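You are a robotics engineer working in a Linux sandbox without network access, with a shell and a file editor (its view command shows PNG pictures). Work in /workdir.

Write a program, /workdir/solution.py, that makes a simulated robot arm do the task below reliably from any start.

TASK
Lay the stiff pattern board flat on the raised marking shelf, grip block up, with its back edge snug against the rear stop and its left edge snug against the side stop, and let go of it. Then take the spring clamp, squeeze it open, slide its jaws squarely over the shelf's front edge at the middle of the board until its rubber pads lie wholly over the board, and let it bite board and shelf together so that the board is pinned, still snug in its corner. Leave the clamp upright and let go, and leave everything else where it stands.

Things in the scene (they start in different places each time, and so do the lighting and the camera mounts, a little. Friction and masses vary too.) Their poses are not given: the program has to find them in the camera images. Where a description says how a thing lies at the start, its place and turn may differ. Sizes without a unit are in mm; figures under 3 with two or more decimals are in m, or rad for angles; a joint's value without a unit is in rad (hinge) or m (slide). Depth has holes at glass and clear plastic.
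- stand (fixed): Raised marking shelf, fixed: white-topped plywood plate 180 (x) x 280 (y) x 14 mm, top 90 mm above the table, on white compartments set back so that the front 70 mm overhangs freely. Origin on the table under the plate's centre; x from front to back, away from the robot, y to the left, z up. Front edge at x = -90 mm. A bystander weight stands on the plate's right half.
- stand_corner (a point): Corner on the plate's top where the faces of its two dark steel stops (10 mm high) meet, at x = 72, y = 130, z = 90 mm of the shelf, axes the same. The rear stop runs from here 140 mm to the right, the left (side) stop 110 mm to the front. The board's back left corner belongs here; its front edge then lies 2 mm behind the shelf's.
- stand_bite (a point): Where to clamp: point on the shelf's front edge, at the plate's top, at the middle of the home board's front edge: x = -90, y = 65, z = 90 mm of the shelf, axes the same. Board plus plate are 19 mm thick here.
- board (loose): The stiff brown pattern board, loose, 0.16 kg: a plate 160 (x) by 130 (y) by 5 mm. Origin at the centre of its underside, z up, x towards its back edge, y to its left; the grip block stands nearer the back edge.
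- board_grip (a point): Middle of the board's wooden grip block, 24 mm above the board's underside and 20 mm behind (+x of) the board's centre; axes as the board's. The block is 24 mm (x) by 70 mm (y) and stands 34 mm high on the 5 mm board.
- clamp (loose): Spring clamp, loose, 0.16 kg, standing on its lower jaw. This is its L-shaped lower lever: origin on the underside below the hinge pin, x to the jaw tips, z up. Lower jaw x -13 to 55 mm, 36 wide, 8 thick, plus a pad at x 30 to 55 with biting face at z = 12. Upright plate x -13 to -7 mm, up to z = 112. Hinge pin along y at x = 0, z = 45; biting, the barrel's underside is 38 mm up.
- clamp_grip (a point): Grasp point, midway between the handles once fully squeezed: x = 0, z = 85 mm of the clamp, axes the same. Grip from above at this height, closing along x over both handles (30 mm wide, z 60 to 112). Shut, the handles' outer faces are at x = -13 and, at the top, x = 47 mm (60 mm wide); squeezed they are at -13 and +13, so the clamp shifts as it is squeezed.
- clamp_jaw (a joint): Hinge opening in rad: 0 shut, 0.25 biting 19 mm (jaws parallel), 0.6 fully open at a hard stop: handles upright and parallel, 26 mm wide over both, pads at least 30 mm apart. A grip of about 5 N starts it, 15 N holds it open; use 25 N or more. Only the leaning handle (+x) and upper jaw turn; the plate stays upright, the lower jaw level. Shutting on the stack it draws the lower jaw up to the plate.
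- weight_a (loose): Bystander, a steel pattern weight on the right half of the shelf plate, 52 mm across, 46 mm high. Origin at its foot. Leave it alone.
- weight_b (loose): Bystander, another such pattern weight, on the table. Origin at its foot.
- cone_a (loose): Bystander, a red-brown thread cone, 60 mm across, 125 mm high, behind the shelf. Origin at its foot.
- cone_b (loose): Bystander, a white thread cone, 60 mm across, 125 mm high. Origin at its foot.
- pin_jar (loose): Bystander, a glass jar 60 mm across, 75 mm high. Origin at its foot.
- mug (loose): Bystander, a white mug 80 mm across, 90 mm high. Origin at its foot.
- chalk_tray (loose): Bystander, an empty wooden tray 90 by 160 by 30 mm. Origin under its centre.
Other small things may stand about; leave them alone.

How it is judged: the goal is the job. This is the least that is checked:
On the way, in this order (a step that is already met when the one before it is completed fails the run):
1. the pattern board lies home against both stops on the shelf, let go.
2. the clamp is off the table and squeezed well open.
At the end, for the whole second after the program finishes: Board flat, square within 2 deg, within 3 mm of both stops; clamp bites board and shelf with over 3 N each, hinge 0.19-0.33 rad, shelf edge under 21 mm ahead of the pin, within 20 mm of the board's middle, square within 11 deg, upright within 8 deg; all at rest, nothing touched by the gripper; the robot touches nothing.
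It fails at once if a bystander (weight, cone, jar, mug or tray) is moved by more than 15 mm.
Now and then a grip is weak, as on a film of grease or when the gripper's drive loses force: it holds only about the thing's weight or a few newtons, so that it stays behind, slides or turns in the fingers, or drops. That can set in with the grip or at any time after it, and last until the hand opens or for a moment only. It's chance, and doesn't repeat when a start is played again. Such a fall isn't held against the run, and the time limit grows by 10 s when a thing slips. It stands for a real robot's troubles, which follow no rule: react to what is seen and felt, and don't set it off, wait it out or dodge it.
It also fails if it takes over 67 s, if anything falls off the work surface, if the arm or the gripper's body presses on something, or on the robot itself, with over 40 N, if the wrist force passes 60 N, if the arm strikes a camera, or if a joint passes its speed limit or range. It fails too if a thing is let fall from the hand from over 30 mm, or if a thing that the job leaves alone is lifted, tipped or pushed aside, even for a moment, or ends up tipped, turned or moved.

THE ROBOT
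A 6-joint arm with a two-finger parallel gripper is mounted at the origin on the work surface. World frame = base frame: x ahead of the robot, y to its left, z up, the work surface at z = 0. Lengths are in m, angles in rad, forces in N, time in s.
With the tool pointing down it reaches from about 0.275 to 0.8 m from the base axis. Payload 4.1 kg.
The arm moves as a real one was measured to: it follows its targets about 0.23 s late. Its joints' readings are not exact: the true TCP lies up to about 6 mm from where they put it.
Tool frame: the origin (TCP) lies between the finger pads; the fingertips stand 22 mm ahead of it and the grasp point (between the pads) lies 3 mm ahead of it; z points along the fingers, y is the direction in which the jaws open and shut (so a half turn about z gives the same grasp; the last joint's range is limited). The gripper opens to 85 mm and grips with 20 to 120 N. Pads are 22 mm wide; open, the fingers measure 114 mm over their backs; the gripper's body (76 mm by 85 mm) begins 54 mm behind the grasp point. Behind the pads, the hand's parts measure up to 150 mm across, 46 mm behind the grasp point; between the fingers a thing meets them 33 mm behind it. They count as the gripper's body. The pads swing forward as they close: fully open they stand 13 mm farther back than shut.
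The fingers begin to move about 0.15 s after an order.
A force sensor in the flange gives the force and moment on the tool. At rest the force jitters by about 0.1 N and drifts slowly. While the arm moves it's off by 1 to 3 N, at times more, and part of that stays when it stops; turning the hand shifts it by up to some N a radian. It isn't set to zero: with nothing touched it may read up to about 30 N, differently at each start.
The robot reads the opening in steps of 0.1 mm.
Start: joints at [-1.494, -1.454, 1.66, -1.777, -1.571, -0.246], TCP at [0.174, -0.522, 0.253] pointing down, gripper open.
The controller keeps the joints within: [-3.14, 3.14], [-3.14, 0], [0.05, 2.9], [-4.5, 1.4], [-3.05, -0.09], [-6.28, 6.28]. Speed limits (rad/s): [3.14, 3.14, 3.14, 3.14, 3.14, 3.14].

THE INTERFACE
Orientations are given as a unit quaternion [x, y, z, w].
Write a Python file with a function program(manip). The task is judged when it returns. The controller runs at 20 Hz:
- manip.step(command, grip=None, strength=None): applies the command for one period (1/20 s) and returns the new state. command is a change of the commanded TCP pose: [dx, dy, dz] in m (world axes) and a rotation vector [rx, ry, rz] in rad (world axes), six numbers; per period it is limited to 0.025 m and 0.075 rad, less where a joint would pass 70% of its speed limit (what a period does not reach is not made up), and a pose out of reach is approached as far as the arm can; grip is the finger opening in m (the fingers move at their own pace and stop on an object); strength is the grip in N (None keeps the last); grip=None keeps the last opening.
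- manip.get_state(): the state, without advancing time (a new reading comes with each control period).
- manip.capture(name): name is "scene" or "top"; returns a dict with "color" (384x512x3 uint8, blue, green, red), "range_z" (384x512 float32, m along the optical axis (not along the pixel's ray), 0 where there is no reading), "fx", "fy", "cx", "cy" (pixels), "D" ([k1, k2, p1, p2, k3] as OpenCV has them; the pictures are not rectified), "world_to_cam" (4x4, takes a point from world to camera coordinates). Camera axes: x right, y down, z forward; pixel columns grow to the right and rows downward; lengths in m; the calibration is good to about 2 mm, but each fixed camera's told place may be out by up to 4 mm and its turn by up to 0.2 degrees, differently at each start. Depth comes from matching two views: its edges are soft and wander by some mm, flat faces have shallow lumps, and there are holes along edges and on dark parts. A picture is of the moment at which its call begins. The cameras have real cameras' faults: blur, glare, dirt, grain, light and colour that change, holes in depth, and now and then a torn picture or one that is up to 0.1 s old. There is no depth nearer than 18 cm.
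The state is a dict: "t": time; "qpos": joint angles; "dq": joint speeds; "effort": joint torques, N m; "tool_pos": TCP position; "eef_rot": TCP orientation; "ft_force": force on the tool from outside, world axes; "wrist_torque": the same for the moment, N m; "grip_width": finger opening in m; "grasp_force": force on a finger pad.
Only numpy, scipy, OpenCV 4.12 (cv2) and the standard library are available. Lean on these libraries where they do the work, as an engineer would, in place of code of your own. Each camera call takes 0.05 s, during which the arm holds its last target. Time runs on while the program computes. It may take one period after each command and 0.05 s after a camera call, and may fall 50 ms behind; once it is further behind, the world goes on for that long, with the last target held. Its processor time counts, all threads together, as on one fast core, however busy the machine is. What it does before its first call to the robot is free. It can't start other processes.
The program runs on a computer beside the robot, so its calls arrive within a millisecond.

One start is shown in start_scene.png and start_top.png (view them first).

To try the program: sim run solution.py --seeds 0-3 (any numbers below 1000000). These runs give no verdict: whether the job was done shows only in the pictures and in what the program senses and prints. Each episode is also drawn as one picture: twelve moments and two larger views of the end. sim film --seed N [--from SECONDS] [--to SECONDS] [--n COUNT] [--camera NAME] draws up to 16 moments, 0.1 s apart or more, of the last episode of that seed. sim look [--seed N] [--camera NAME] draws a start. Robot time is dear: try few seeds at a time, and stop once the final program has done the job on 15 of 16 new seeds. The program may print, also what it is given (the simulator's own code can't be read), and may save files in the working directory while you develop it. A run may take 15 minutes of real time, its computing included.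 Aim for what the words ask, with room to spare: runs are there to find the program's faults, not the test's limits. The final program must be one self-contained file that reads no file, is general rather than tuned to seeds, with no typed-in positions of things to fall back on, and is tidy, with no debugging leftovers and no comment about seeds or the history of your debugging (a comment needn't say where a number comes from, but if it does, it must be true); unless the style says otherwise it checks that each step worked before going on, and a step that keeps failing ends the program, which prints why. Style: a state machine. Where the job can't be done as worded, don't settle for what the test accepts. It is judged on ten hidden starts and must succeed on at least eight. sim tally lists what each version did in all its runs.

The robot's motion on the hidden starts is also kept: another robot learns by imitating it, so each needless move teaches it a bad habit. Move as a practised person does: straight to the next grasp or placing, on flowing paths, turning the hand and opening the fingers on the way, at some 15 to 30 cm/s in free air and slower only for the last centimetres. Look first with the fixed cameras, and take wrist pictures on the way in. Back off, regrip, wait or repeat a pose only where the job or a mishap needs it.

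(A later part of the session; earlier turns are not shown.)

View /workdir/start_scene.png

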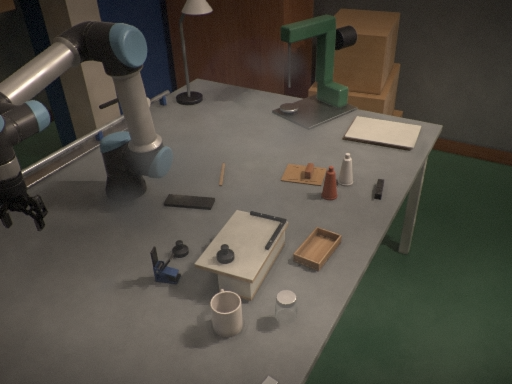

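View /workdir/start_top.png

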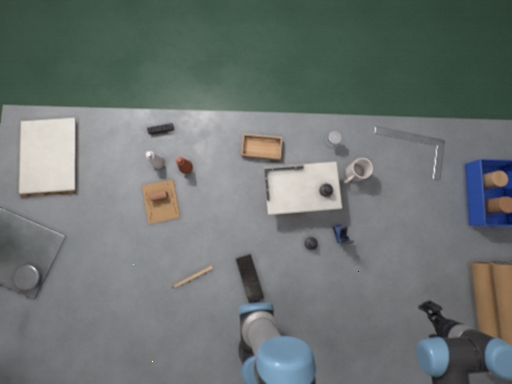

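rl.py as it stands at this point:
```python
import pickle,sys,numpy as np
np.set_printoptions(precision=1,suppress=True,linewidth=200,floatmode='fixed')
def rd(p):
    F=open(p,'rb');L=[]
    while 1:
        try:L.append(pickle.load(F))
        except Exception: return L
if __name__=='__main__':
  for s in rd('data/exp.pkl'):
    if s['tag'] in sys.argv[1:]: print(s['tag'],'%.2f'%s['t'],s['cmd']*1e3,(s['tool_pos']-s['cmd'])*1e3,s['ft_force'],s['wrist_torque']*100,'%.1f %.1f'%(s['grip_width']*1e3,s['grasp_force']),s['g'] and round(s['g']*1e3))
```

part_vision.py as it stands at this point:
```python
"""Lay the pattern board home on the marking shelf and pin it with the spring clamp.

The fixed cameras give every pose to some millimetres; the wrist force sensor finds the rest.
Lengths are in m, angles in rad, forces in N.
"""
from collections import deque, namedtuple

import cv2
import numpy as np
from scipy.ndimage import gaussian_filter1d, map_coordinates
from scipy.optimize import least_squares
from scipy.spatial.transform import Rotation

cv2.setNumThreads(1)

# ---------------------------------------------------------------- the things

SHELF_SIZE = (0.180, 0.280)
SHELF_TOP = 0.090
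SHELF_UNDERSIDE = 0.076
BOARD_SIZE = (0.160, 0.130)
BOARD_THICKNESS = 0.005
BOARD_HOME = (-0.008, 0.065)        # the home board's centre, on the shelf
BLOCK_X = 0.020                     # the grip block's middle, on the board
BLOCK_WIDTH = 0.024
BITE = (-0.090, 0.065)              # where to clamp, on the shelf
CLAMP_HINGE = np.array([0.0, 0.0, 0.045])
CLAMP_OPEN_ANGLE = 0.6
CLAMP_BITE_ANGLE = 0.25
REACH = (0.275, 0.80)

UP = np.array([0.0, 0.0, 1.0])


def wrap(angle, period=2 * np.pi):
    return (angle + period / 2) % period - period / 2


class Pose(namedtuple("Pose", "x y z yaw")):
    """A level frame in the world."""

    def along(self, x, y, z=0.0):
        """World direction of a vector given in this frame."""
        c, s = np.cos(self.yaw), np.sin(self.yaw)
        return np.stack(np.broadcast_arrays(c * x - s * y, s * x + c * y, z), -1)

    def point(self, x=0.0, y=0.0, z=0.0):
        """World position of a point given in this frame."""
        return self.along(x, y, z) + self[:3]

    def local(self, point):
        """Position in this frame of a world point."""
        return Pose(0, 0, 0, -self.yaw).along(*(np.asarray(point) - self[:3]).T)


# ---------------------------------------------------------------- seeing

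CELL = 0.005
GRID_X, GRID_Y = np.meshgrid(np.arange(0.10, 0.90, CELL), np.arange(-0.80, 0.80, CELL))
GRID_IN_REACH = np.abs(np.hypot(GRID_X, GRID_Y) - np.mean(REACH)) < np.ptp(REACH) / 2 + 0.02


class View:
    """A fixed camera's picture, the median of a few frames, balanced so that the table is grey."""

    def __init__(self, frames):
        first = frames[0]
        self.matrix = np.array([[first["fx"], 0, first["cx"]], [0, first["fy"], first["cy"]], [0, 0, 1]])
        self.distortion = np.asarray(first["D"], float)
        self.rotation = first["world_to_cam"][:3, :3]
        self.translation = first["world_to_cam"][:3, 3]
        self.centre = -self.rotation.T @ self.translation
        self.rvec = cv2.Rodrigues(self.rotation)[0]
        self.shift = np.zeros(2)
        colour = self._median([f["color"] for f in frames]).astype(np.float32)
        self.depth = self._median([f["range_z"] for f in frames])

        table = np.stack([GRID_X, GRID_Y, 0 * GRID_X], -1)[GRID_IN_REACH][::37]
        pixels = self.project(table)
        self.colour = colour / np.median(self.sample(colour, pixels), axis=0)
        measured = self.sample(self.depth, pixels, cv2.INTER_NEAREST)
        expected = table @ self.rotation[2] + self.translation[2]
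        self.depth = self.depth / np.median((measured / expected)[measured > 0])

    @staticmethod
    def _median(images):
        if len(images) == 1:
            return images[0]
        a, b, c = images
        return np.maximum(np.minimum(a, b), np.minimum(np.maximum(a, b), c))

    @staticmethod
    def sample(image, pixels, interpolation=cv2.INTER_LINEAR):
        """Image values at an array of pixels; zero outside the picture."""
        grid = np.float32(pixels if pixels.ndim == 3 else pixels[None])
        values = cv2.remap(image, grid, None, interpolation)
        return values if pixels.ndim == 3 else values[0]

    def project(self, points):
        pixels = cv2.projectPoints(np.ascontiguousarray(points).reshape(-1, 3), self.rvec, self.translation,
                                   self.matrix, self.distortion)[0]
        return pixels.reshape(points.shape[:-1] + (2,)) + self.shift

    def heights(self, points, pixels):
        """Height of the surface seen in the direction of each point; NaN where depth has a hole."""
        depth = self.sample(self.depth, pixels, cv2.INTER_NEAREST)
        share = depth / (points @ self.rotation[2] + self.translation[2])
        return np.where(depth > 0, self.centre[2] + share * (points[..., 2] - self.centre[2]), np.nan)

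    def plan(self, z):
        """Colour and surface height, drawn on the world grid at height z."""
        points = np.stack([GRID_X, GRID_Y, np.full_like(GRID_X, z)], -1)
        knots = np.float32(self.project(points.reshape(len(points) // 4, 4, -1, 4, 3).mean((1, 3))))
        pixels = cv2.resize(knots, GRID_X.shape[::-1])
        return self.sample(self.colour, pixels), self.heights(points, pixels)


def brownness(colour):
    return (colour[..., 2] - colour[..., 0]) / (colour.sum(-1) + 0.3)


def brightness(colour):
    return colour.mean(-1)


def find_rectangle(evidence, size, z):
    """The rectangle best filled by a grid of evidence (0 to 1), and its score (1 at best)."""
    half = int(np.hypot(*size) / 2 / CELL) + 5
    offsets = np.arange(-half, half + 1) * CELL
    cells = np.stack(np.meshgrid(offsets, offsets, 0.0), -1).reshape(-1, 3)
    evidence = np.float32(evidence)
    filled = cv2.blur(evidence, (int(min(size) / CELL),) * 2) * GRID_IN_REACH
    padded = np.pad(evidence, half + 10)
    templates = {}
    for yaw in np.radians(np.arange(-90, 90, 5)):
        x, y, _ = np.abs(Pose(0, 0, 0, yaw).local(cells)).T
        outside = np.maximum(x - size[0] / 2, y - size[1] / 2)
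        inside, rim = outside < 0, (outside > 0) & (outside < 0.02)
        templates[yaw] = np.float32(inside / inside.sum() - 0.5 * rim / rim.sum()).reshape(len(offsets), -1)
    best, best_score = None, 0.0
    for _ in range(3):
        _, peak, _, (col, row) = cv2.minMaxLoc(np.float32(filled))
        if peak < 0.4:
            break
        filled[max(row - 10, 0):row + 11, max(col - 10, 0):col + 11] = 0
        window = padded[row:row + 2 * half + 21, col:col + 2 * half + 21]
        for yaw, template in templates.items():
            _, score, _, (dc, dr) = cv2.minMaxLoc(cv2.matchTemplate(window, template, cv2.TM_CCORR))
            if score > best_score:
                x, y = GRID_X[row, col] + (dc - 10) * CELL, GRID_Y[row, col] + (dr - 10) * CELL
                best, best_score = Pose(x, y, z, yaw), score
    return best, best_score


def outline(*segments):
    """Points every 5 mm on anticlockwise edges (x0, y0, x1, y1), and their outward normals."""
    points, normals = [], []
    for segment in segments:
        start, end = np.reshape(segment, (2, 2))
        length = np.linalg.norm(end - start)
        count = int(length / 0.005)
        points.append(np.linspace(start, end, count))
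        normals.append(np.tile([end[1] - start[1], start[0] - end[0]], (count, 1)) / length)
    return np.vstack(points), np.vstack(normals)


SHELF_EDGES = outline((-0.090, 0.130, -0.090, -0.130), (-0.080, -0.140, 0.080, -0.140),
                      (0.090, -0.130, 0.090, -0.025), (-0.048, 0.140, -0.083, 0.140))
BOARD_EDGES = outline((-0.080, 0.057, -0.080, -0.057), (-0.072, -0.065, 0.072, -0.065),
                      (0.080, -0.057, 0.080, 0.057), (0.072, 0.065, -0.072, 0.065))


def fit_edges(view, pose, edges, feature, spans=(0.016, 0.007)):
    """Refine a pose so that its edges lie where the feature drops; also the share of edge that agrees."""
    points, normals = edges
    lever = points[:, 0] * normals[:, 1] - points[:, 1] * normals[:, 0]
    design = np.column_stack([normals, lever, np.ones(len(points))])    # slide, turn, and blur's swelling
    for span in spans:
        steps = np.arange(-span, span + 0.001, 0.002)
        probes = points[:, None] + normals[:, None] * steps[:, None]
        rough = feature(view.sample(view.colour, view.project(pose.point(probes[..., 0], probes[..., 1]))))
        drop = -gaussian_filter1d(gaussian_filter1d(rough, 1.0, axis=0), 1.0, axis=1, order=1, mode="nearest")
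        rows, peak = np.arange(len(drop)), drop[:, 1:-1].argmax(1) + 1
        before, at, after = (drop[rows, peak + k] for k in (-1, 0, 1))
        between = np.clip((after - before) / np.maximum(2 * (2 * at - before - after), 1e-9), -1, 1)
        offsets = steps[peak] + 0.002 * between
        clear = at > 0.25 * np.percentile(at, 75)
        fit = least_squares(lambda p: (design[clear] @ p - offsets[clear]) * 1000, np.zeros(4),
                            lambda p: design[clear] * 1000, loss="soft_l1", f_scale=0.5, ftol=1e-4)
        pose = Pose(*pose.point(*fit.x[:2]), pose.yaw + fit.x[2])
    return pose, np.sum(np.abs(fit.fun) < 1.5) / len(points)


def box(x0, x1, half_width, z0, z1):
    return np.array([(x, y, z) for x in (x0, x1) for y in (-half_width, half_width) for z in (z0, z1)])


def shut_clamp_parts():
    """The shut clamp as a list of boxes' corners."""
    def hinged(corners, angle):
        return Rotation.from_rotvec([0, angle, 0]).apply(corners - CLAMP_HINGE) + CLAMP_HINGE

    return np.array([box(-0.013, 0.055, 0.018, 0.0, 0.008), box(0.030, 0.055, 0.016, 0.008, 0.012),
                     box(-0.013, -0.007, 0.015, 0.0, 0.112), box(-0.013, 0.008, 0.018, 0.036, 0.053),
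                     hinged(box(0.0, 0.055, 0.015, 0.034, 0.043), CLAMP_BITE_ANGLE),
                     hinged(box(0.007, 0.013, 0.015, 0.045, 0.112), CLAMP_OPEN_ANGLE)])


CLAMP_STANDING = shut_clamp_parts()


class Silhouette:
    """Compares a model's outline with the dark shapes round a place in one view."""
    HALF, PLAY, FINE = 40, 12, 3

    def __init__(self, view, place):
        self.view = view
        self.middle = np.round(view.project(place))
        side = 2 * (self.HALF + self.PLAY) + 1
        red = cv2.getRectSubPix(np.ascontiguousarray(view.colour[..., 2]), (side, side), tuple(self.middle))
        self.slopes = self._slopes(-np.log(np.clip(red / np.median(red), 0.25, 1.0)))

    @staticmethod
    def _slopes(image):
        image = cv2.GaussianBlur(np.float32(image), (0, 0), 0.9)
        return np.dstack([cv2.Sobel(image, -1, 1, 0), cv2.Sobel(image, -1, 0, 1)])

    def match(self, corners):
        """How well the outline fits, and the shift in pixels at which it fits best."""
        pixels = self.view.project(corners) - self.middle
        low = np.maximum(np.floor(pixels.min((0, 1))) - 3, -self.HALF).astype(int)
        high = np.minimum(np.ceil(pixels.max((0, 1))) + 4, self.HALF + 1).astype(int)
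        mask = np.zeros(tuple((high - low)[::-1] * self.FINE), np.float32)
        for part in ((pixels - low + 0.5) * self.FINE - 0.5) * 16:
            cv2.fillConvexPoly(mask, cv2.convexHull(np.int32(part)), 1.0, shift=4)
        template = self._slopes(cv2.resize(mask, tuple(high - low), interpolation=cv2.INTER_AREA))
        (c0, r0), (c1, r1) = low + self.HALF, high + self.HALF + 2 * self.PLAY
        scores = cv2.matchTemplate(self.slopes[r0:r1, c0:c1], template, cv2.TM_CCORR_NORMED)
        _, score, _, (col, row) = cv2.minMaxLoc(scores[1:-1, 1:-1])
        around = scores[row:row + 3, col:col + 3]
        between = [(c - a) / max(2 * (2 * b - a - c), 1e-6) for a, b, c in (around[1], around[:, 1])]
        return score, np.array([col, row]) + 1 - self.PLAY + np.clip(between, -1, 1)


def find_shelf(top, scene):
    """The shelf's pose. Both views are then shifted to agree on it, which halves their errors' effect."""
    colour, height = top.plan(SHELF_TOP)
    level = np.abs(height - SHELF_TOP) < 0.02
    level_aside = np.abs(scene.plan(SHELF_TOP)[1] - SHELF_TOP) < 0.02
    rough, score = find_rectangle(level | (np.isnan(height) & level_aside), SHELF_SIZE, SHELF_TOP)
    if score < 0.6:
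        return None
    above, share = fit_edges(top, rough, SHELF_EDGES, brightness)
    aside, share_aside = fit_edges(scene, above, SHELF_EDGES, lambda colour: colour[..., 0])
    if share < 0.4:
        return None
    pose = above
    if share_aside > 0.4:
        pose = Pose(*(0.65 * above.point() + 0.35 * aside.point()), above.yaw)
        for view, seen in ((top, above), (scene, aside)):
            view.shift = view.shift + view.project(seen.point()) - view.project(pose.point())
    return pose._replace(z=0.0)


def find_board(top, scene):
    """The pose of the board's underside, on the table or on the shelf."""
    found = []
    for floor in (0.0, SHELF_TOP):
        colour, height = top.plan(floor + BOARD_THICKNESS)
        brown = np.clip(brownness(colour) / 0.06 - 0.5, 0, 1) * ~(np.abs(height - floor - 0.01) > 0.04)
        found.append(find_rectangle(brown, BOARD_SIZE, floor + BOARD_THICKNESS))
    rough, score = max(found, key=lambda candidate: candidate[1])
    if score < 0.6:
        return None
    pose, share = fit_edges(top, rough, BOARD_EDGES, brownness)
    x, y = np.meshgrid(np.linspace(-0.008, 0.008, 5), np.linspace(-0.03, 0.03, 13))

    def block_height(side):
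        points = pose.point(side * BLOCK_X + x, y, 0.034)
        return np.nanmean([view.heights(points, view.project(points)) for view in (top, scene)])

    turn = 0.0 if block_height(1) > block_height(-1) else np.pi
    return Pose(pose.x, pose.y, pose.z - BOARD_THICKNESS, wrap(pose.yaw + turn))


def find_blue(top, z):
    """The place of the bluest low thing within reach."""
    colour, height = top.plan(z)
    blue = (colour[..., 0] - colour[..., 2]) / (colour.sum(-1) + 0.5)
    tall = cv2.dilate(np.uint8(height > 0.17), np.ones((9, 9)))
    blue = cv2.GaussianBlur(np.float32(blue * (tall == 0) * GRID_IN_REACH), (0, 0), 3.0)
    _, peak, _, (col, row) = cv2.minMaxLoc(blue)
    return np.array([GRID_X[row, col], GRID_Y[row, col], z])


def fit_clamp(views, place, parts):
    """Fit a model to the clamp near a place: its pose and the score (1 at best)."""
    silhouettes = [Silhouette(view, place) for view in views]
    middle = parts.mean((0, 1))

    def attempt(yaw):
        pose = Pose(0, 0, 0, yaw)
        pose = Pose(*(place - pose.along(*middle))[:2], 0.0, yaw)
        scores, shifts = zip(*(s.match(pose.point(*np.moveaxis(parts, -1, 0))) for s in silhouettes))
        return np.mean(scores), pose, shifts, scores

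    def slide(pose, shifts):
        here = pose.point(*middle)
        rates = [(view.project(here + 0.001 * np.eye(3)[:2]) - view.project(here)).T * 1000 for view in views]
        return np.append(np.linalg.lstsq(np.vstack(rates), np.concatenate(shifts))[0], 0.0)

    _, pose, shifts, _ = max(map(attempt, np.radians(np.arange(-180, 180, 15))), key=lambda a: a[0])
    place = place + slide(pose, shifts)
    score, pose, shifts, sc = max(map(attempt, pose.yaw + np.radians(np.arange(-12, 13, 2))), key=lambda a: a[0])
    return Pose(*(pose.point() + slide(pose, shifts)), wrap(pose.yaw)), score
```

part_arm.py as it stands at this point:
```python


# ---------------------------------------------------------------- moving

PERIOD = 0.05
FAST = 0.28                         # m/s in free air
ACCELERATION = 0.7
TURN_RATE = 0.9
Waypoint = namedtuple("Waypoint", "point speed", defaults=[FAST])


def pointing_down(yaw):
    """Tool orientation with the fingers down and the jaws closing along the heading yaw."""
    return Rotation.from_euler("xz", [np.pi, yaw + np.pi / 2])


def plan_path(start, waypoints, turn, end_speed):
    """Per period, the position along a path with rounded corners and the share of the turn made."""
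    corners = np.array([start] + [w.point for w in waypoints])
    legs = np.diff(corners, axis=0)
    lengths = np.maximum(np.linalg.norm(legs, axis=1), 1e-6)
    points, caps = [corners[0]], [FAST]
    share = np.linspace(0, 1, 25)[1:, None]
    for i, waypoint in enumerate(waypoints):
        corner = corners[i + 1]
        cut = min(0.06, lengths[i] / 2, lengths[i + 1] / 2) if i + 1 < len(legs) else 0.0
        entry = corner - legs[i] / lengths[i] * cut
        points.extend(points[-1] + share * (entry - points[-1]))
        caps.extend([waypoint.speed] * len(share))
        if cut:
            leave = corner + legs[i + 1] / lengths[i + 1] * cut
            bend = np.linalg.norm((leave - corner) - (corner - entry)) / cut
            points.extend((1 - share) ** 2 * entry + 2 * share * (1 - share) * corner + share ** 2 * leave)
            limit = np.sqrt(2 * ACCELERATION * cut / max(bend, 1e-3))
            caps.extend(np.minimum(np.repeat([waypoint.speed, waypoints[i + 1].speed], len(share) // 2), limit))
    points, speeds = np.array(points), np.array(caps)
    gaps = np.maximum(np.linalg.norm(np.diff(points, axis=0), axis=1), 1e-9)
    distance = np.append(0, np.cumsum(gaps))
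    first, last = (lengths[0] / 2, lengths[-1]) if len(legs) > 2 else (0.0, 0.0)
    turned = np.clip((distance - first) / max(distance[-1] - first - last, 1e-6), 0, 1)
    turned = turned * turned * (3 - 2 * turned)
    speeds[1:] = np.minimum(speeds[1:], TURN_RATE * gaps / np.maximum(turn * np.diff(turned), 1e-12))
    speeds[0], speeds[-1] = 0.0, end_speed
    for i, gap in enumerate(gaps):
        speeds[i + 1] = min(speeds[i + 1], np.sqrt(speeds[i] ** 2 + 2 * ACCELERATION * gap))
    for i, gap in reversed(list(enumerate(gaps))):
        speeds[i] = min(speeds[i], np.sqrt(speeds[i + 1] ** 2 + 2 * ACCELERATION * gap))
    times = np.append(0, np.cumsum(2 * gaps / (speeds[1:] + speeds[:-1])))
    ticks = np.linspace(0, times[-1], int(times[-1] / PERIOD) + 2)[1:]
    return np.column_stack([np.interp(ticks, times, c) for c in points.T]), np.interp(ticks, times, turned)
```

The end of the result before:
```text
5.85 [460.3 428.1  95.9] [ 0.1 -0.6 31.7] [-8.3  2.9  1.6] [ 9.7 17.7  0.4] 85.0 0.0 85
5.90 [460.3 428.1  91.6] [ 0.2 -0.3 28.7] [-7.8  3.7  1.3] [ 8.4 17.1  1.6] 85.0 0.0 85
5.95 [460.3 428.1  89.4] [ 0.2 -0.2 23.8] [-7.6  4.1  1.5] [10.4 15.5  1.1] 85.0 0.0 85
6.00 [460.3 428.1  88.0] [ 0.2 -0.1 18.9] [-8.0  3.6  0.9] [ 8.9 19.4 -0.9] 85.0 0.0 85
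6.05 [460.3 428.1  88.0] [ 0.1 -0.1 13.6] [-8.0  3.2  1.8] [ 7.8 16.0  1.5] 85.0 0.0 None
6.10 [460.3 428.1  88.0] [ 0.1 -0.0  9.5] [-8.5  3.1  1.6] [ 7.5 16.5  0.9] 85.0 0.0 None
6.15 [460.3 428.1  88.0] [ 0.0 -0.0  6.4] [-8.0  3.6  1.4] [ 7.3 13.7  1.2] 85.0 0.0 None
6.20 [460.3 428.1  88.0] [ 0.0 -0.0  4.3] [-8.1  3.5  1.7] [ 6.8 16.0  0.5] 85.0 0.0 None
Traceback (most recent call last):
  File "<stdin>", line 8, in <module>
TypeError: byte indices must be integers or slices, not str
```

```bash
cd /workdir; python3 - <<'E'
import pickle,re
from rl import np
b=open('data/exp.pkl','rb').read()
L=[]
for m in re.finditer(b'\x80\x04\x95|\x80\x05\x95',b):
    try:
        s=pickle.loads(b[m.start():])
        if isinstance(s,dict): L.append(s)
    except Exception: pass
for s in L[-50:]: print('%.2f'%s['t'],s['cmd']*1e3,(s['tool_pos']-s['cmd'])*1e3,s['ft_force'],s['wrist_torque']*100,'%.1f %.1f'%(s['grip_width']*1e3,s['grasp_force']),s['g'] and round(s['g']*1e3))
E
```

```text
6.05 [460.3 428.1  88.0] [ 0.1 -0.1 13.6] [-8.0  3.2  1.8] [ 7.8 16.0  1.5] 85.0 0.0 None
6.10 [460.3 428.1  88.0] [ 0.1 -0.0  9.5] [-8.5  3.1  1.6] [ 7.5 16.5  0.9] 85.0 0.0 None
6.15 [460.3 428.1  88.0] [ 0.0 -0.0  6.4] [-8.0  3.6  1.4] [ 7.3 13.7  1.2] 85.0 0.0 None
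6.20 [460.3 428.1  88.0] [ 0.0 -0.0  4.3] [-8.1  3.5  1.7] [ 6.8 16.0  0.5] 85.0 0.0 None
5.96 [ 512.5 -430.3  134.5] [  0.7  -0.8 -18.8] [-0.2 -1.2 23.4] [18.0 53.1 -1.6] 35.6 33.8 12
6.01 [ 512.5 -430.3  136.7] [  0.3  -0.7 -16.8] [-0.8 -2.2 -3.6] [-14.9  47.5  -3.5] 29.0 32.2 8
6.06 [ 512.5 -430.3  138.0] [  0.2  -0.1 -14.7] [-1.3 -2.0 -2.2] [-3.5 72.6 -2.9] 24.8 42.6 4
6.16 [ 512.5 -430.3  138.0] [ 0.1 -0.1 -7.8] [ 1.9 -2.7 -1.5] [-3.5 -3.3 -1.2] 24.8 41.7 0
6.21 [ 512.5 -430.3  138.0] [ 0.1 -0.1 -5.4] [ 1.6 -2.8 -1.3] [-5.1 -1.9 -1.5] 24.8 41.7 0
6.26 [ 512.5 -430.3  138.0] [ 0.0 -0.0 -3.7] [ 2.0 -1.7 -1.6] [-3.9 -1.6 -0.9] 24.8 41.7 0
6.31 [ 512.5 -430.3  138.0] [ 0.0 -0.0 -2.5] [ 1.7 -1.9 -1.6] [-2.1 -1.8 -0.2] 24.8 41.7 0
6.36 [ 512.5 -430.3  138.0] [-0.0  0.0 -1.7] [ 1.9 -2.0 -2.2] [-4.1 -0.8 -2.5] 24.8 41.7 0
6.41 [ 512.5 -430.3  138.0] [-0.0  0.0 -1.2] [ 2.2 -1.6 -2.1] [-3.7 -1.4 -0.4] 24.8 41.7 0
6.46 [ 512.5 -430.3  138.0] [-0.0  0.0 -0.8] [ 2.0 -2.0 -1.9] [-2.2 -1.4 -2.2] 24.8 41.7 0
6.51 [ 512.5 -430.3  138.0] [-0.1  0.0 -0.6] [ 1.9 -2.0 -1.5] [-2.0 -1.5 -0.3] 24.8 41.7 0
6.56 [ 512.5 -430.3  138.0] [-0.1  0.1 -0.5] [ 1.7 -2.1 -1.8] [-3.6 -0.7 -1.6] 24.8 41.7 0
6.61 [ 512.5 -430.3  138.0] [-0.0  0.0 -0.4] [ 1.7 -1.9 -2.0] [-3.9 -1.8 -2.0] 24.8 41.7 0
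6.71 [ 512.0 -430.5  136.9] [0.4 0.2 0.8] [ 1.8 -2.0 -2.0] [-2.5 -2.0 -2.2] 24.8 41.7 0.0
6.76 [ 511.1 -430.6  134.9] [1.2 0.3 2.8] [ 2.0 -1.6 -1.7] [-3.0 -1.6 -1.6] 24.8 41.7 0.0
6.81 [ 509.5 -431.0  131.1] [2.8 0.7 6.3] [ 1.9 -1.6 -1.3] [-3.0 -2.3 -0.5] 24.8 41.7 0.0
6.86 [ 507.1 -431.6  125.8] [ 4.8  1.1 10.9] [ 1.8 -1.6 -1.6] [-2.9 -4.8 -1.3] 24.8 41.7 0.0
6.91 [ 504.2 -432.3  119.0] [ 7.1  1.7 16.1] [ 2.3 -2.1 -0.9] [-1.0 -4.7 -1.5] 24.8 41.7 0.0
6.96 [ 501.2 -432.9  112.2] [ 9.0  2.0 20.4] [ 2.2 -1.5 -0.6] [-2.8 -6.3  0.5] 24.8 41.7 0.0
7.01 [ 498.9 -433.5  106.9] [ 9.7  2.2 22.1] [ 2.7 -2.2 -1.0] [-3.0 -4.8 -1.8] 24.8 41.7 0.0
7.06 [ 497.2 -433.9  103.1] [ 9.4  2.1 21.3] [ 2.6 -2.1 -0.6] [-2.6 -3.1 -1.1] 24.8 41.7 0.0
7.11 [ 496.4 -434.1  101.1] [ 8.1  1.8 18.4] [ 2.4 -1.9 -1.5] [-4.9 -0.2 -0.3] 24.8 41.7 0.0
7.16 [ 495.9 -434.2  100.0] [ 6.5  1.5 14.7] [ 1.8 -2.2 -1.6] [-3.7  0.8 -1.3] 24.8 41.6 0.0
7.21 [ 495.9 -434.2  100.0] [ 4.8  0.9 10.8] [-3.2 -0.7 18.9] [30.4 70.4  3.2] 24.8 43.1 None
7.26 [ 495.9 -434.2  100.0] [ 3.9 -0.2  9.4] [-2.3  6.7 43.6] [292.6  38.0  14.3] 24.8 45.5 None
7.31 [ 495.9 -434.2  100.0] [ 3.7 -0.6  9.1] [-1.8 10.9 59.8] [384.9  81.5  11.2] 24.8 45.8 None
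7.65 [460.3 428.1 138.0] [ 0.0  0.0 -2.5] [-7.8  3.3 -0.4] [ 8.7 19.3  0.9] 24.7 45.9 0
7.70 [460.3 428.1 138.0] [ 0.0  0.0 -1.7] [-7.7  3.7  0.0] [ 8.7 18.4  2.6] 24.7 45.9 0
7.75 [460.3 428.1 138.0] [-0.0 -0.0 -1.2] [-7.5  3.3 -0.4] [10.3 20.5  0.4] 24.7 45.9 0
7.80 [460.3 428.1 138.0] [-0.0 -0.0 -0.8] [-8.0  3.3 -0.3] [ 9.2 20.0  0.8] 24.7 45.9 0
7.85 [460.3 428.1 138.0] [-0.0 -0.0 -0.6] [-7.8  3.7 -0.4] [ 8.8 19.4  2.4] 24.7 45.9 0
7.90 [460.3 428.1 138.0] [-0.1 -0.0 -0.4] [-7.8  3.3 -0.3] [ 9.5 19.8  1.6] 24.7 45.9 0
7.95 [460.3 428.1 138.0] [-0.0 -0.0 -0.3] [-7.9  3.3 -0.1] [10.0 18.9  2.5] 24.7 45.9 0
8.05 [459.8 427.9 136.9] [0.4 0.1 0.9] [-7.8  3.5 -0.3] [11.6 21.5  2.1] 24.7 45.9 0.0
8.10 [459.0 427.7 134.9] [1.2 0.4 2.8] [-7.9  3.3 -0.3] [11.2 21.0  0.9] 24.7 45.9 0.0
8.15 [457.4 427.2 131.1] [2.7 0.8 6.3] [-8.0  3.4  0.0] [ 8.7 20.0  0.7] 24.7 45.9 0.0
8.20 [455.1 426.5 125.8] [ 4.7  1.4 10.9] [-7.6  3.0  0.1] [ 9.3 15.8  0.5] 24.7 45.9 0.0
8.25 [452.2 425.6 119.0] [ 7.0  2.1 16.1] [-6.9  3.6 -0.3] [ 9.7 15.2  2.8] 24.7 45.9 0.0
8.30 [449.2 424.7 112.2] [ 8.9  2.7 20.4] [-7.7  3.2  0.2] [10.1 13.8  2.3] 24.7 45.9 0.0
8.35 [447.0 424.0 106.9] [ 9.6  3.0 22.1] [-7.4  2.9  1.3] [ 9.4 13.9  1.3] 24.7 45.9 0.0
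8.40 [445.3 423.5 103.1] [ 9.3  2.9 21.3] [-7.4  3.7  0.5] [ 7.1 16.0  1.0] 24.7 45.9 0.0
8.45 [444.5 423.3 101.1] [ 8.0  2.5 18.4] [-7.8  3.6  0.3] [ 7.5 18.1  2.1] 24.7 45.9 0.0
8.50 [444.0 423.1 100.0] [ 6.5  2.0 14.7] [-8.0  3.6 -0.2] [ 6.9 18.3  0.7] 24.7 45.9 0.0
8.55 [444.0 423.1 100.0] [ 4.8  1.6 10.9] [-13.0   0.9  21.1] [-39.1  87.4  -1.2] 24.7 46.2 None
8.60 [444.0 423.1 100.0] [4.2 1.7 9.3] [-16.1  -0.7  41.4] [-88.4 132.7  -4.1] 24.7 50.8 None
8.65 [444.0 423.1 100.0] [4.0 1.7 8.9] [-20.2  -6.5  67.5] [-269.4  295.8   -2.6] 24.7 53.2 None
```

```bash
cd /workdir; python3 - <<'E'
s=open('part_vision.py').read()
s=s.replace('''    def heights(self, points, pixels):
        """Height of the surface seen in the direction of each point; NaN where depth has a hole."""
        depth = self.sample(self.depth, pixels, cv2.INTER_NEAREST)
        share = depth / (points @ self.rotation[2] + self.translation[2])
        return np.where(depth > 0, self.centre[2] + share * (points[..., 2] - self.centre[2]), np.nan)

    def plan(self, z):
        """Colour and surface height, drawn on the world grid at height z."""''','''    def rates(self, point, directions):
        """Pixels moved per metre (2 x n) as a point moves along each of n directions."""
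        return (self.project(point + 0.001 * directions) - self.project(point)).T * 1000

    def surface(self, points, pixels):
        """The surface point seen in the direction of each point; NaN where depth has a hole."""
        depth = self.sample(self.depth, pixels, cv2.INTER_NEAREST)
        share = np.where(depth > 0, depth, np.nan) / (points @ self.rotation[2] + self.translation[2])
        return self.centre + share[..., None] * (points - self.centre)

    def plan(self, z):
        """Colour and surface points, drawn on the world grid at height z."""''')
s=s.replace("self.heights(points, pixels)","self.surface(points, pixels)")
s=s.replace('''    def __init__(self, frames):
        first''','''    def __init__(self, frames, shift=(0.0, 0.0)):
        first''').replace("self.shift = np.zeros(2)","self.shift = np.array(shift)")
s=s.replace('''        pixels = cv2.projectPoints(np.ascontiguousarray(points).reshape(-1, 3), self.rvec, self.translation,
                                   self.matrix, self.distortion)[0]''','''        listed = np.ascontiguousarray(points).reshape(-1, 3)
        pixels = cv2.projectPoints(listed, self.rvec, self.translation, self.matrix, self.distortion)[0]''')
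s=s.replace('''    for _ in range(3):
        _, peak, _, (col, row) = cv2.minMaxLoc(np.float32(filled))
        if peak < 0.4:''','''    for _ in range(3):
        _, peak, _, (col, row) = cv2.minMaxLoc(np.float32(filled))
        if peak < 0.4 or best_score > 0.85:''')
s=s[:s.index("def shut_clamp_parts")]+'''def clamp_parts(opening, handles=True):
    """The clamp as the corners of boxes; without the black handles, only its blue body."""
    def hinged(corners, angle):
        return Rotation.from_rotvec([0, angle - opening, 0]).apply(corners - CLAMP_HINGE) + CLAMP_HINGE

    parts = [box(-0.013, 0.055 if handles else 0.034, 0.018, 0.0, 0.008), box(-0.013, -0.007, 0.017, 0.0, 0.060),
             box(-0.013, 0.008, 0.018, 0.036, 0.053), hinged(box(0.0, 0.055, 0.015, 0.036, 0.043), CLAMP_BITE_ANGLE)]
    if handles:
        parts += [box(0.030, 0.055, 0.016, 0.008, 0.012), box(-0.013, -0.007, 0.015, 0.060, 0.112),
                  hinged(box(0.007, 0.013, 0.015, 0.045, 0.112), CLAMP_OPEN_ANGLE)]
    return np.array(parts)


def darkness(colour):
    red = colour[..., 2]
    return -np.log(np.clip(red / np.median(red), 0.25, 1.0))


def blueness(colour):
    return np.clip((colour[..., 0] - colour[..., 2]) / (colour.sum(-1) + 0.5), 0.0, 0.15)


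class Silhouette:
    """Compares a model's outline with the outlines of a colour feature round a place in one view."""
    HALF, PLAY, FINE = 40, 12, 3

    def __init__(self, view, place, feature):
        self.view = view
        self.middle = np.round(view.project(place))
        side = 2 * (self.HALF + self.PLAY) + 1
        patch = [cv2.getRectSubPix(channel, (side, side), tuple(self.middle)) for channel in cv2.split(view.colour)]
        self.slopes = self._slopes(feature(np.dstack(patch)))

'''+s[s.index("    @staticmethod\n    def _slopes"):s.index("def find_shelf")]+'''def find_shelf(top, scene):
    """The shelf's pose. Both views are then shifted to agree on it, which averages their mounting errors."""
    height, height_aside = (view.plan(SHELF_TOP)[1][..., 2] for view in (top, scene))
    level = np.abs(np.where(np.isnan(height), height_aside, height) - SHELF_TOP) < 0.02
    rough, score = find_rectangle(level, SHELF_SIZE, SHELF_TOP)
    if score < 0.6:
        return None
    above, share = fit_edges(top, rough, SHELF_EDGES, brightness)
    if share < 0.4:
        return None
    aside, share = fit_edges(scene, above, SHELF_EDGES, lambda colour: colour[..., 0])
    if share < 0.4:
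        return above._replace(z=0.0)
    seen = ((top, above), (scene, aside))
    shifts = [view.project(pose.point()) - view.project(above.point()) for view, pose in seen]
    middle = above.point() + triangulate((top, scene), above.point(), shifts)
    for view, pose in seen:
        view.shift = view.shift + view.project(pose.point()) - view.project(middle)
    return Pose(*middle[:2], 0.0, above.yaw + 0.3 * (aside.yaw - above.yaw))


def triangulate(views, point, shifts):
    """The level move of a point that best explains its shifts in the views."""
    rates = np.vstack([view.rates(point, np.eye(3)[:2]) for view in views])
    return np.append(np.linalg.lstsq(rates, np.concatenate(shifts))[0], 0.0)


def find_board(top, scene):
    """The pose of the board's underside, on the table or on the shelf."""
    found = []
    for floor in (0.0, SHELF_TOP):
        colour, surface = top.plan(floor + BOARD_THICKNESS)
        elsewhere = np.abs(surface[..., 2] - floor - 0.01) > 0.04
        brown = np.clip(brownness(colour) / 0.06 - 0.5, 0, 1) * ~elsewhere
        found.append(find_rectangle(brown, BOARD_SIZE, floor + BOARD_THICKNESS))
    rough, score = max(found, key=lambda candidate: candidate[1])
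    if score < 0.6:
        return None
    pose, _ = fit_edges(top, rough, BOARD_EDGES, brownness)
    x, y = np.meshgrid(np.linspace(-0.008, 0.008, 5), np.linspace(-0.03, 0.03, 13))

    def block_height(side):
        points = pose.point(side * BLOCK_X + x, y, 0.034)
        return np.nanmean([view.surface(points, view.project(points))[..., 2] for view in (top, scene)])

    turn = 0.0 if block_height(1) > block_height(-1) else np.pi
    return Pose(pose.x, pose.y, pose.z - BOARD_THICKNESS, wrap(pose.yaw + turn))


def board_is_home(top, shelf):
    """Whether the board is seen in its corner."""
    home = Pose(*shelf.point(*BOARD_HOME, SHELF_TOP + BOARD_THICKNESS), shelf.yaw)
    seen, share = fit_edges(top, home, BOARD_EDGES, brownness)
    offset, turn = home.local(seen.point())[:2], seen.yaw - home.yaw
    print('  board off',np.round(offset*1e3,1),'%.2f deg'%np.degrees(turn),round(share,2))
    return share > 0.4 and np.abs(offset).max() < 0.0025 and abs(turn) < np.radians(1.5)


def find_clamp(top, scene):
    """The pose of the shut clamp standing on the table."""
    colour, surface = top.plan(0.03)
    tall = cv2.dilate(np.uint8(surface[..., 2] > 0.17), np.ones((9, 9)))
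    blue = cv2.GaussianBlur(np.float32(blueness(colour) * (tall == 0) * GRID_IN_REACH), (0, 0), 3.0)
    col, row = cv2.minMaxLoc(blue)[3]
    place = np.array([GRID_X[row, col], GRID_Y[row, col], 0.03])
    silhouettes = [Silhouette(view, place, darkness) for view in (top, scene)]
    parts = clamp_parts(0.0)

    def attempt(yaw):
        pose = Pose(*(place - Pose(0, 0, 0, yaw).along(0.012, 0))[:2], 0.0, yaw)
        scores, shifts = zip(*(s.match(pose.place(parts)) for s in silhouettes))
        return np.mean(scores), pose, shifts

    for yaws in (np.arange(-180, 180, 20), np.arange(-12, 13, 3)):
        centre = 0.0 if len(yaws) > 9 else pose.yaw
        score, pose, shifts = max(map(attempt, centre + np.radians(yaws)), key=lambda result: result[0])
        move = triangulate((top, scene), place, shifts)
        place = place + move
    print('  clamp score %.2f'%score)
    return Pose(*(pose.point() + move), wrap(pose.yaw)) if score > 0.55 else None


def locate_clamp(scene, expected, opening, doubt):
    """The clamp's offset from where it is expected, in its own axes, given the doubt about each."""
    parts = expected.place(clamp_parts(opening, handles=False))
    middle = parts.mean((0, 1))
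    score, shift = Silhouette(scene, middle, blueness).match(parts)
    rates = scene.rates(middle, expected.along(*np.eye(3))) * doubt
    offset = doubt * np.linalg.lstsq(np.vstack([rates, 0.4 * np.eye(3)]), np.append(shift, np.zeros(3)))[0]
    print('  held clamp %.2f'%score,np.round(shift,1),np.round(offset*1e3,1))
    return offset if score > 0.35 else None
'''
s=s.replace('''    def local(self, point):''','''    def place(self, points):
        """World positions of an array of points given in this frame."""
        return self.point(*np.moveaxis(points, -1, 0))

    def local(self, point):''')
open('part_vision.py','w').write(s)

s=open('part_arm.py').read()
s=s[:s.index("def pointing_down")]+s[s.index("def plan_path"):]
s+='''

class Mishap(Exception):
    """A step did not work; the text says why."""


class Arm:
    """The robot with its hand pointing down. yaw is the heading along which the fingers close."""

    def __init__(self, manip):
        self.manip = manip
        self.state = manip.get_state()
        self.target = self.position.copy()
        closing = Rotation.from_quat(self.state["eef_rot"]).apply([0, 1, 0])
        self.yaw = np.arctan2(closing[1], closing[0])
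        self.opening = self.width
        self.strength = None
        self.forces = deque([self.state["ft_force"]], maxlen=4)
        self.zero = self.state["ft_force"]

    @property
    def position(self):
        return self.state["tool_pos"]

    @property
    def width(self):
        return self.state["grip_width"]

    @property
    def pinch(self):
        return self.state["grasp_force"]

    @property
    def force(self):
        """Force on the tool since the last tare."""
        return self.state["ft_force"] - self.zero

    def tare(self):
        self.zero = np.mean(self.forces, axis=0)

    def heading_for(self, yaw):
        """The nearer of the two headings that close the fingers along yaw."""
        return self.yaw + wrap(yaw - self.yaw, np.pi)

    def step(self, target=None, yaw=None):
        target = self.target if target is None else np.array(target)
        yaw = self.yaw if yaw is None else yaw
        command = np.append(target - self.target, [0.0, 0.0, yaw - self.yaw])
        self.state = self.manip.step(command, self.opening, self.strength)
        self.target, self.yaw = target, yaw
        self.forces.append(self.state["ft_force"])

    def wait(self, done, seconds):
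        """Hold the target until done() is true; False if the time runs out."""
        for _ in range(round(seconds / PERIOD)):
            if done():
                return True
            self.step()
        return done()

    def settle(self, within=0.002):
        self.wait(lambda: np.linalg.norm(self.position - self.target) < within, 0.8)

    def move(self, waypoints, yaw=None, end_speed=0.0, stop=lambda: False):
        """Follow a path, turning on the way; False if stop() ended it early."""
        start_yaw, turn = self.yaw, 0.0 if yaw is None else yaw - self.yaw
        for point, turned in zip(*plan_path(self.target, waypoints, abs(turn), end_speed)):
            self.step(point, start_yaw + turn * turned)
            if stop():
                return False
        return True

    def recoil(self, direction, distance=0.0):
        """Stop at a contact met along direction, taking back the lead that the target has on the arm."""
        lead = (self.target - self.position) @ direction
        back = min(lead + distance, 0.02)
        self.step(self.target - direction * back)

    def feel(self, direction, distance, speed=FEEL_SPEED, threshold=3.0):
        """Creep along direction; the position at which something resists, or None."""
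        steps = round(distance / speed / PERIOD)
        for i in range(steps + 6):
            self.step(self.target + direction * speed * PERIOD * (i < steps))
            if -self.force @ direction > threshold:
                contact = self.position.copy()
                self.recoil(direction, 0.001)
                return contact
        return None
'''
s=s.replace("TURN_RATE = 0.9\n","TURN_RATE = 0.9\nFEEL_SPEED = 0.014                  # slow enough to stop at a hard contact, for all the arm's lag\n")
open('part_arm.py','w').write(s)
E
cat > part_job.py <<'E'


# ---------------------------------------------------------------- the job

TRAVEL_Z = 0.19                     # TCP height at which the fingers and a held board clear everything
BOARD_GRIP_Z = 0.034                # TCP above the board's underside
BOARD_STRENGTH = 22.0               # the block slides in the fingers before the wrist is overloaded
BOARD_OPENING = 0.060
STOP_MARGIN = 0.011                 # the board is set down this far from each stop
CLAMP_GRIP = (0.017, 0.0, 0.086)    # TCP on the shut clamp, midway between its handles
CLAMP_STRENGTH = 45.0
CLAMP_HANG = 0.106                  # usual TCP height on the squeezed clamp, which sinks in the fingers
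SQUEEZED_WIDTH = 0.026
FULL_OPENING = 0.085
JAW_LENGTH = 0.057
JAW_GAP = 0.0045                    # between the lower pad and the plate as the jaws slide on
CLAMP_BITING_Z = SHELF_UNDERSIDE - 0.012
EDGE_AHEAD = 0.008                  # shelf edge ahead of the hinge pin when the jaws are on
MAX_FAILURES = 3


class Job:
    """The state machine. Each state is a method that returns the next one, or raises a Mishap."""

    def __init__(self, manip):
        self.manip = manip
        self.arm = Arm(manip)
        self.shifts = {"top": (0.0, 0.0), "scene": (0.0, 0.0)}
        self.shelf = self.board = self.clamp = None
        self.reading_error = 0.0    # the arm's reading less the cameras', along the shelf's x
        self.hang = CLAMP_HANG

    def run(self):
        state, failures = self.survey, Counter()
        while state:
            print('%.2f'%self.arm.state['t'],state.__name__)
            try:
                state = state()
            except Mishap as mishap:
                failures[state.__name__] += 1
                print(f"{state.__name__}: {mishap}")
                return

    def look(self, name, frames=3):
        return View([self.manip.capture(name) for _ in range(frames)], self.shifts[name])

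    def holds_board(self):
        return abs(self.arm.width - BLOCK_WIDTH) < 0.008

    def holds_clamp_open(self):
        return abs(self.arm.width - SQUEEZED_WIDTH) < 0.004

    def survey(self):
        top, scene = self.look("top"), self.look("scene")
        self.shelf = find_shelf(top, scene)
        self.shifts = {"top": top.shift, "scene": scene.shift}
        self.board, self.clamp = find_board(top, scene), find_clamp(top, scene)
        return self.grasp_board

    def grasp_board(self):
        arm = self.arm
        grip = self.board.point(BLOCK_X, 0.0, BOARD_GRIP_Z)
        arm.opening, arm.strength = BOARD_OPENING, BOARD_STRENGTH
        arm.move([Waypoint(at_height(grip, TRAVEL_Z)), Waypoint(grip + 0.02 * UP), Waypoint(grip, 0.1)],
                 arm.heading_for(self.board.yaw))
        arm.settle(0.010)
        arm.opening = 0.0
        if not (arm.wait(lambda: arm.pinch > 10, 1.0) and self.holds_board()):
            raise Mishap("the fingers did not close on the grip block")
        return self.lay_board

    def lay_board(self):
        arm, shelf = self.arm, self.shelf
        down = shelf.point(BOARD_HOME[0] + BLOCK_X - STOP_MARGIN, BOARD_HOME[1] - STOP_MARGIN, SHELF_TOP + BOARD_GRIP_Z)
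        path = [Waypoint(at_height(arm.target, TRAVEL_Z)), Waypoint(at_height(down, TRAVEL_Z)),
                Waypoint(down + 0.025 * UP), Waypoint(down + 0.005 * UP, 0.06)]
        if not arm.move(path, arm.yaw + wrap(shelf.yaw - self.board.yaw), FEEL_SPEED, lambda: not self.holds_board()):
            raise Mishap("the board slipped out of the fingers")
        arm.tare()
        contact = arm.feel(-UP, 0.02, threshold=4.0)
        if contact is None:
            raise Mishap("the board did not meet the shelf")
        print('  touchdown %.1f'%((contact-down)[2]*1e3))
        return self.seat_board

    def seat_board(self):
        """Slide the board cornerwise until each stop has resisted it, and let go."""
        arm, shelf = self.arm, self.shelf
        axes = shelf.along(*np.eye(3))[:2]
        start, met = arm.target.copy(), {}
        while len(met) < 2:
            free = [i for i in (0, 1) if i not in met]
            arm.step(arm.target + axes[free].sum(0) * FEEL_SPEED * PERIOD)
            push = -axes @ arm.force
            for i in free:
                if push[i] > max(4.5, 0.9 * push[1 - i], 0.9 * arm.force[2]):
                    met[i] = shelf.local(arm.position)[i]
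                    arm.recoil(axes[i], 0.0003)
                    break
            if np.max(axes @ (arm.target - start)) > 0.04 or np.linalg.norm(arm.force) > 35:
                raise Mishap("the board did not come up against both stops")
        self.reading_error = met[0] - 0.0005 - (BOARD_HOME[0] + BLOCK_X)
        print('  seat',{k:round(v*1e3-[12,65][k],1) for k,v in met.items()})
        arm.opening = BOARD_OPENING
        arm.wait(lambda: arm.width > BLOCK_WIDTH + 0.004, 1.0)
        return self.reach_clamp

    def reach_clamp(self):
        arm = self.arm
        grip = self.clamp.point(*CLAMP_GRIP)
        arm.opening = FULL_OPENING
        arm.move([Waypoint(at_height(arm.target, TRAVEL_Z)), Waypoint(at_height(grip, TRAVEL_Z)),
                  Waypoint(grip + 0.05 * UP), Waypoint(grip, 0.1)], arm.heading_for(self.clamp.yaw))
        if not board_is_home(self.look("top"), self.shelf):
            raise Mishap("the board is not in its corner")
        return self.grasp_clamp

    def grasp_clamp(self):
        """Pinch the handles. On the table the clamp jams on its toe, so it opens only as it is lifted."""
        arm = self.arm
        arm.settle(0.006)
        arm.strength = 20.0
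        for _ in range(30):
            arm.opening = max(arm.opening - 0.004, 0.0)
            arm.step()
            if arm.width < 0.064 or arm.pinch > 5:
                break
        return self.carry_clamp

    def carry_clamp(self):
        arm, shelf = self.arm, self.shelf
        self.hang = CLAMP_HANG
        aim = self.clamp_target(JAW_LENGTH + 0.015)
        z = aim[2] + 0.015
        path = [Waypoint(at_height(arm.target, z))]
        x, y, _ = shelf.local(arm.target)
        ahead = shelf.local(aim)[0]
        if x > ahead:
            side = np.sign(y) * min(abs(y), SHELF_SIZE[1] / 2 + 0.06)
            path.append(Waypoint(shelf.point(ahead - 0.01, side, z)))
        path += [Waypoint(at_height(aim, z) + shelf.along(-0.005, 0.04 * np.sign(y - BITE[1]))), Waypoint(aim)]
        start_z = arm.target[2]

        def squeeze():
            arm.opening = max(arm.opening - 0.004, 0.0)
            if arm.position[2] > start_z + 0.015:
                arm.strength = CLAMP_STRENGTH
            return arm.width < SQUEEZED_WIDTH - 0.008

        if not arm.move(path, arm.yaw + wrap(shelf.yaw - self.clamp.yaw), stop=squeeze):
            raise Mishap("the clamp slipped out of the fingers")
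        return self.aim_clamp

    def clamp_target(self, edge_ahead):
        """TCP position that puts the shelf's edge this far ahead of the pin, between the open jaws."""
        return self.shelf.point(BITE[0] - edge_ahead + self.reading_error, BITE[1], CLAMP_BITING_Z - JAW_GAP + self.hang)

    def aim_clamp(self):
        """See how the clamp hangs in the fingers."""
        arm, shelf = self.arm, self.shelf
        arm.settle(0.003)
        if not self.holds_clamp_open():
            raise Mishap("the clamp is not held open")
        scene = self.look("scene")
        arm.step()
        expected = Pose(*(arm.position - shelf.along(self.reading_error, 0.0, self.hang)), shelf.yaw)
        offset = locate_clamp(scene, expected, CLAMP_OPEN_ANGLE, np.array([0.0015, 0.003, 0.015]))
        if offset is None:
            raise Mishap("the clamp is not seen hanging upright")
        self.hang -= offset[2]
        return self.slide_clamp

    def slide_clamp(self):
        arm, shelf = self.arm, self.shelf
        forward = shelf.along(1.0, 0.0)
        arm.tare()
        blocked = lambda: np.linalg.norm(arm.force) > 5.0 or not self.holds_clamp_open()
        path = [Waypoint(self.clamp_target(JAW_LENGTH + 0.005), 0.05), Waypoint(self.clamp_target(JAW_LENGTH - 0.011), 0.02),
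                Waypoint(self.clamp_target(EDGE_AHEAD), 0.045)]
        if not arm.move(path, stop=blocked):
            arm.recoil(forward, 0.004)
            raise Mishap("the jaws ran into the shelf")
        return self.bite

    def bite(self):
        """Raise the lower pad to the plate, then ease the handles apart, following the upright one."""
        arm, shelf = self.arm, self.shelf
        z0=arm.target[2]
        contact = arm.feel(UP, 0.014, threshold=2.5)
        if contact is None:
            raise Mishap("the lower jaw did not meet the plate")
        print('  gap %.1f hang %.1f'%((contact[2]-z0)*1e3,(contact[2]-CLAMP_BITING_Z)*1e3),arm.width)
        start = arm.target.copy()
        for share in np.linspace(0, 1, 9)[1:]:
            arm.opening = SQUEEZED_WIDTH + 0.026 * share
            arm.step(start + shelf.along(0.009 * share, 0.0))
        arm.opening = FULL_OPENING
        arm.wait(lambda: arm.width > 0.066, 1.0)
        return self.check

    def check(self):
        arm, shelf = self.arm, self.shelf
        arm.move([Waypoint(arm.target + 0.07 * UP)])
        expected = Pose(*shelf.point(BITE[0] - EDGE_AHEAD, BITE[1], CLAMP_BITING_Z), shelf.yaw)
        offset = locate_clamp(self.look("scene"), expected, CLAMP_BITE_ANGLE, np.array([0.01, 0.01, 0.001]))
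        board_is_home(self.look("top"), shelf)
        return None


def at_height(point, z):
    return np.array([point[0], point[1], z])


def program(manip):
    Job(manip).run()
E
sed -i 's/import deque, namedtuple/import Counter, deque, namedtuple/' part_vision.py
cat > part_dev.py <<'E'

import pickle,os
class Rec:
    def __init__(s,m):
        s.m=m; s.cmd=m.get_state()['tool_pos'].copy(); s.job=None; s.n=0
        s.F=open('/workdir/data/log_%d_%d.pkl'%(os.getpid(),int(__import__("time").time())),'wb'); print('log',s.F.name)
    def get_state(s): return s.m.get_state()
    def put(s,d):
        import sys
        f=sys._getframe(); names=[]
        while f: names.append(f.f_code.co_name); f=f.f_back
        d['tag']=names[names.index('run')-1]; pickle.dump(d,s.F); s.F.flush()
    def step(s,c,g=None,st=None):
        r=s.m.step(c,g,st); s.cmd=s.cmd+c[:3]; s.put(dict(r,cmd=s.cmd,g=g)); return r
    def capture(s,n):
        c=s.m.capture(n); s.put(dict(cap=c,name=n)); return c
def program(manip):
    Job(Rec(manip)).run()
E
cat > mk.sh <<'E'
cd /workdir; cat part_vision.py part_arm.py part_job.py part_dev.py > dev.py
E
cat > go.sh <<'E'
cd /workdir; sh mk.sh; sim run dev.py --seeds $1 > out.txt; awk '/^seed [0-9]+:/{s=$2;sub(":","",s)} /log \/workdir/{system("mv "$2" data/L"s".pkl");next} {print}' out.txt
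E
cat > rl.py <<'E'
import pickle,sys,numpy as np
np.set_printoptions(precision=1,suppress=True,linewidth=200,floatmode='fixed')
def rd(n):
    F=open(f'data/L{n}.pkl','rb');L=[]
    while 1:
        try:L.append(pickle.load(F))
        except Exception: return L
if __name__=='__main__':
  for s in rd(sys.argv[1]):
    if 't' in s and float(sys.argv[2])<=s['t']<=float(sys.argv[3]): print(s['tag'][:9],'%.2f'%s['t'],s['tool_pos']*1e3,(s['cmd']-s['tool_pos'])*1e3,s['ft_force'],s['wrist_torque']*100,'%.1f %.1f'%(s['grip_width']*1e3,s['grasp_force']),s['g'] and round(s['g']*1e3))
E
sh go.sh 3,6
```

```text
seed 3: ran (22.25 s, 0.45 s of it while the program computed)
  peaks (forces smoothed over 0.04 s; joint_speed as a share of its limit): {'wrist_N': 31.25, 'joint_speed': 0.35}
  printed:
    0.00 survey
      clamp score 0.75
    0.00 grasp_board
    5.60 lay_board
      touchdown 0.4
    9.10 seat_board
      seat {1: np.float64(-2.5), 0: np.float64(-0.4)}
    10.40 reach_clamp
      board off [2.  2.2] 0.24 deg 0.7
    13.25 grasp_clamp
    13.90 carry_clamp
    16.15 aim_clamp
      held clamp 0.77 [-0.4  0.9] [-0.5 -1.4 -2.9]
    16.65 slide_clamp
    18.60 bite
      gap 5.5 hang 110.0 0.02431
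    20.00 check
      held clamp 0.48 [-0.7  0.6] [-0.5 -3.7 -0. ]
      board off [3.5 1.4] 1.39 deg 0.56
seed 6: ran (13.2 s, 0.15 s of it while the program computed)
  peaks (forces smoothed over 0.04 s; joint_speed as a share of its limit): {'wrist_N': 26.86, 'joint_speed': 0.31}
  printed:
    0.00 survey
      clamp score 0.84
    0.00 grasp_board
    3.30 lay_board
      touchdown -0.7
    7.30 seat_board
      seat {1: np.float64(1.0), 0: np.float64(2.8)}
    8.80 reach_clamp
      board off [4.2 2.1] -0.11 deg 0.83
    reach_clamp: the board is not in its corner
seed 3 drawn, picture: /workdir/pics/film_16_3.png
seed 6 drawn, picture: /workdir/pics/film_16_6.png
2 run
```

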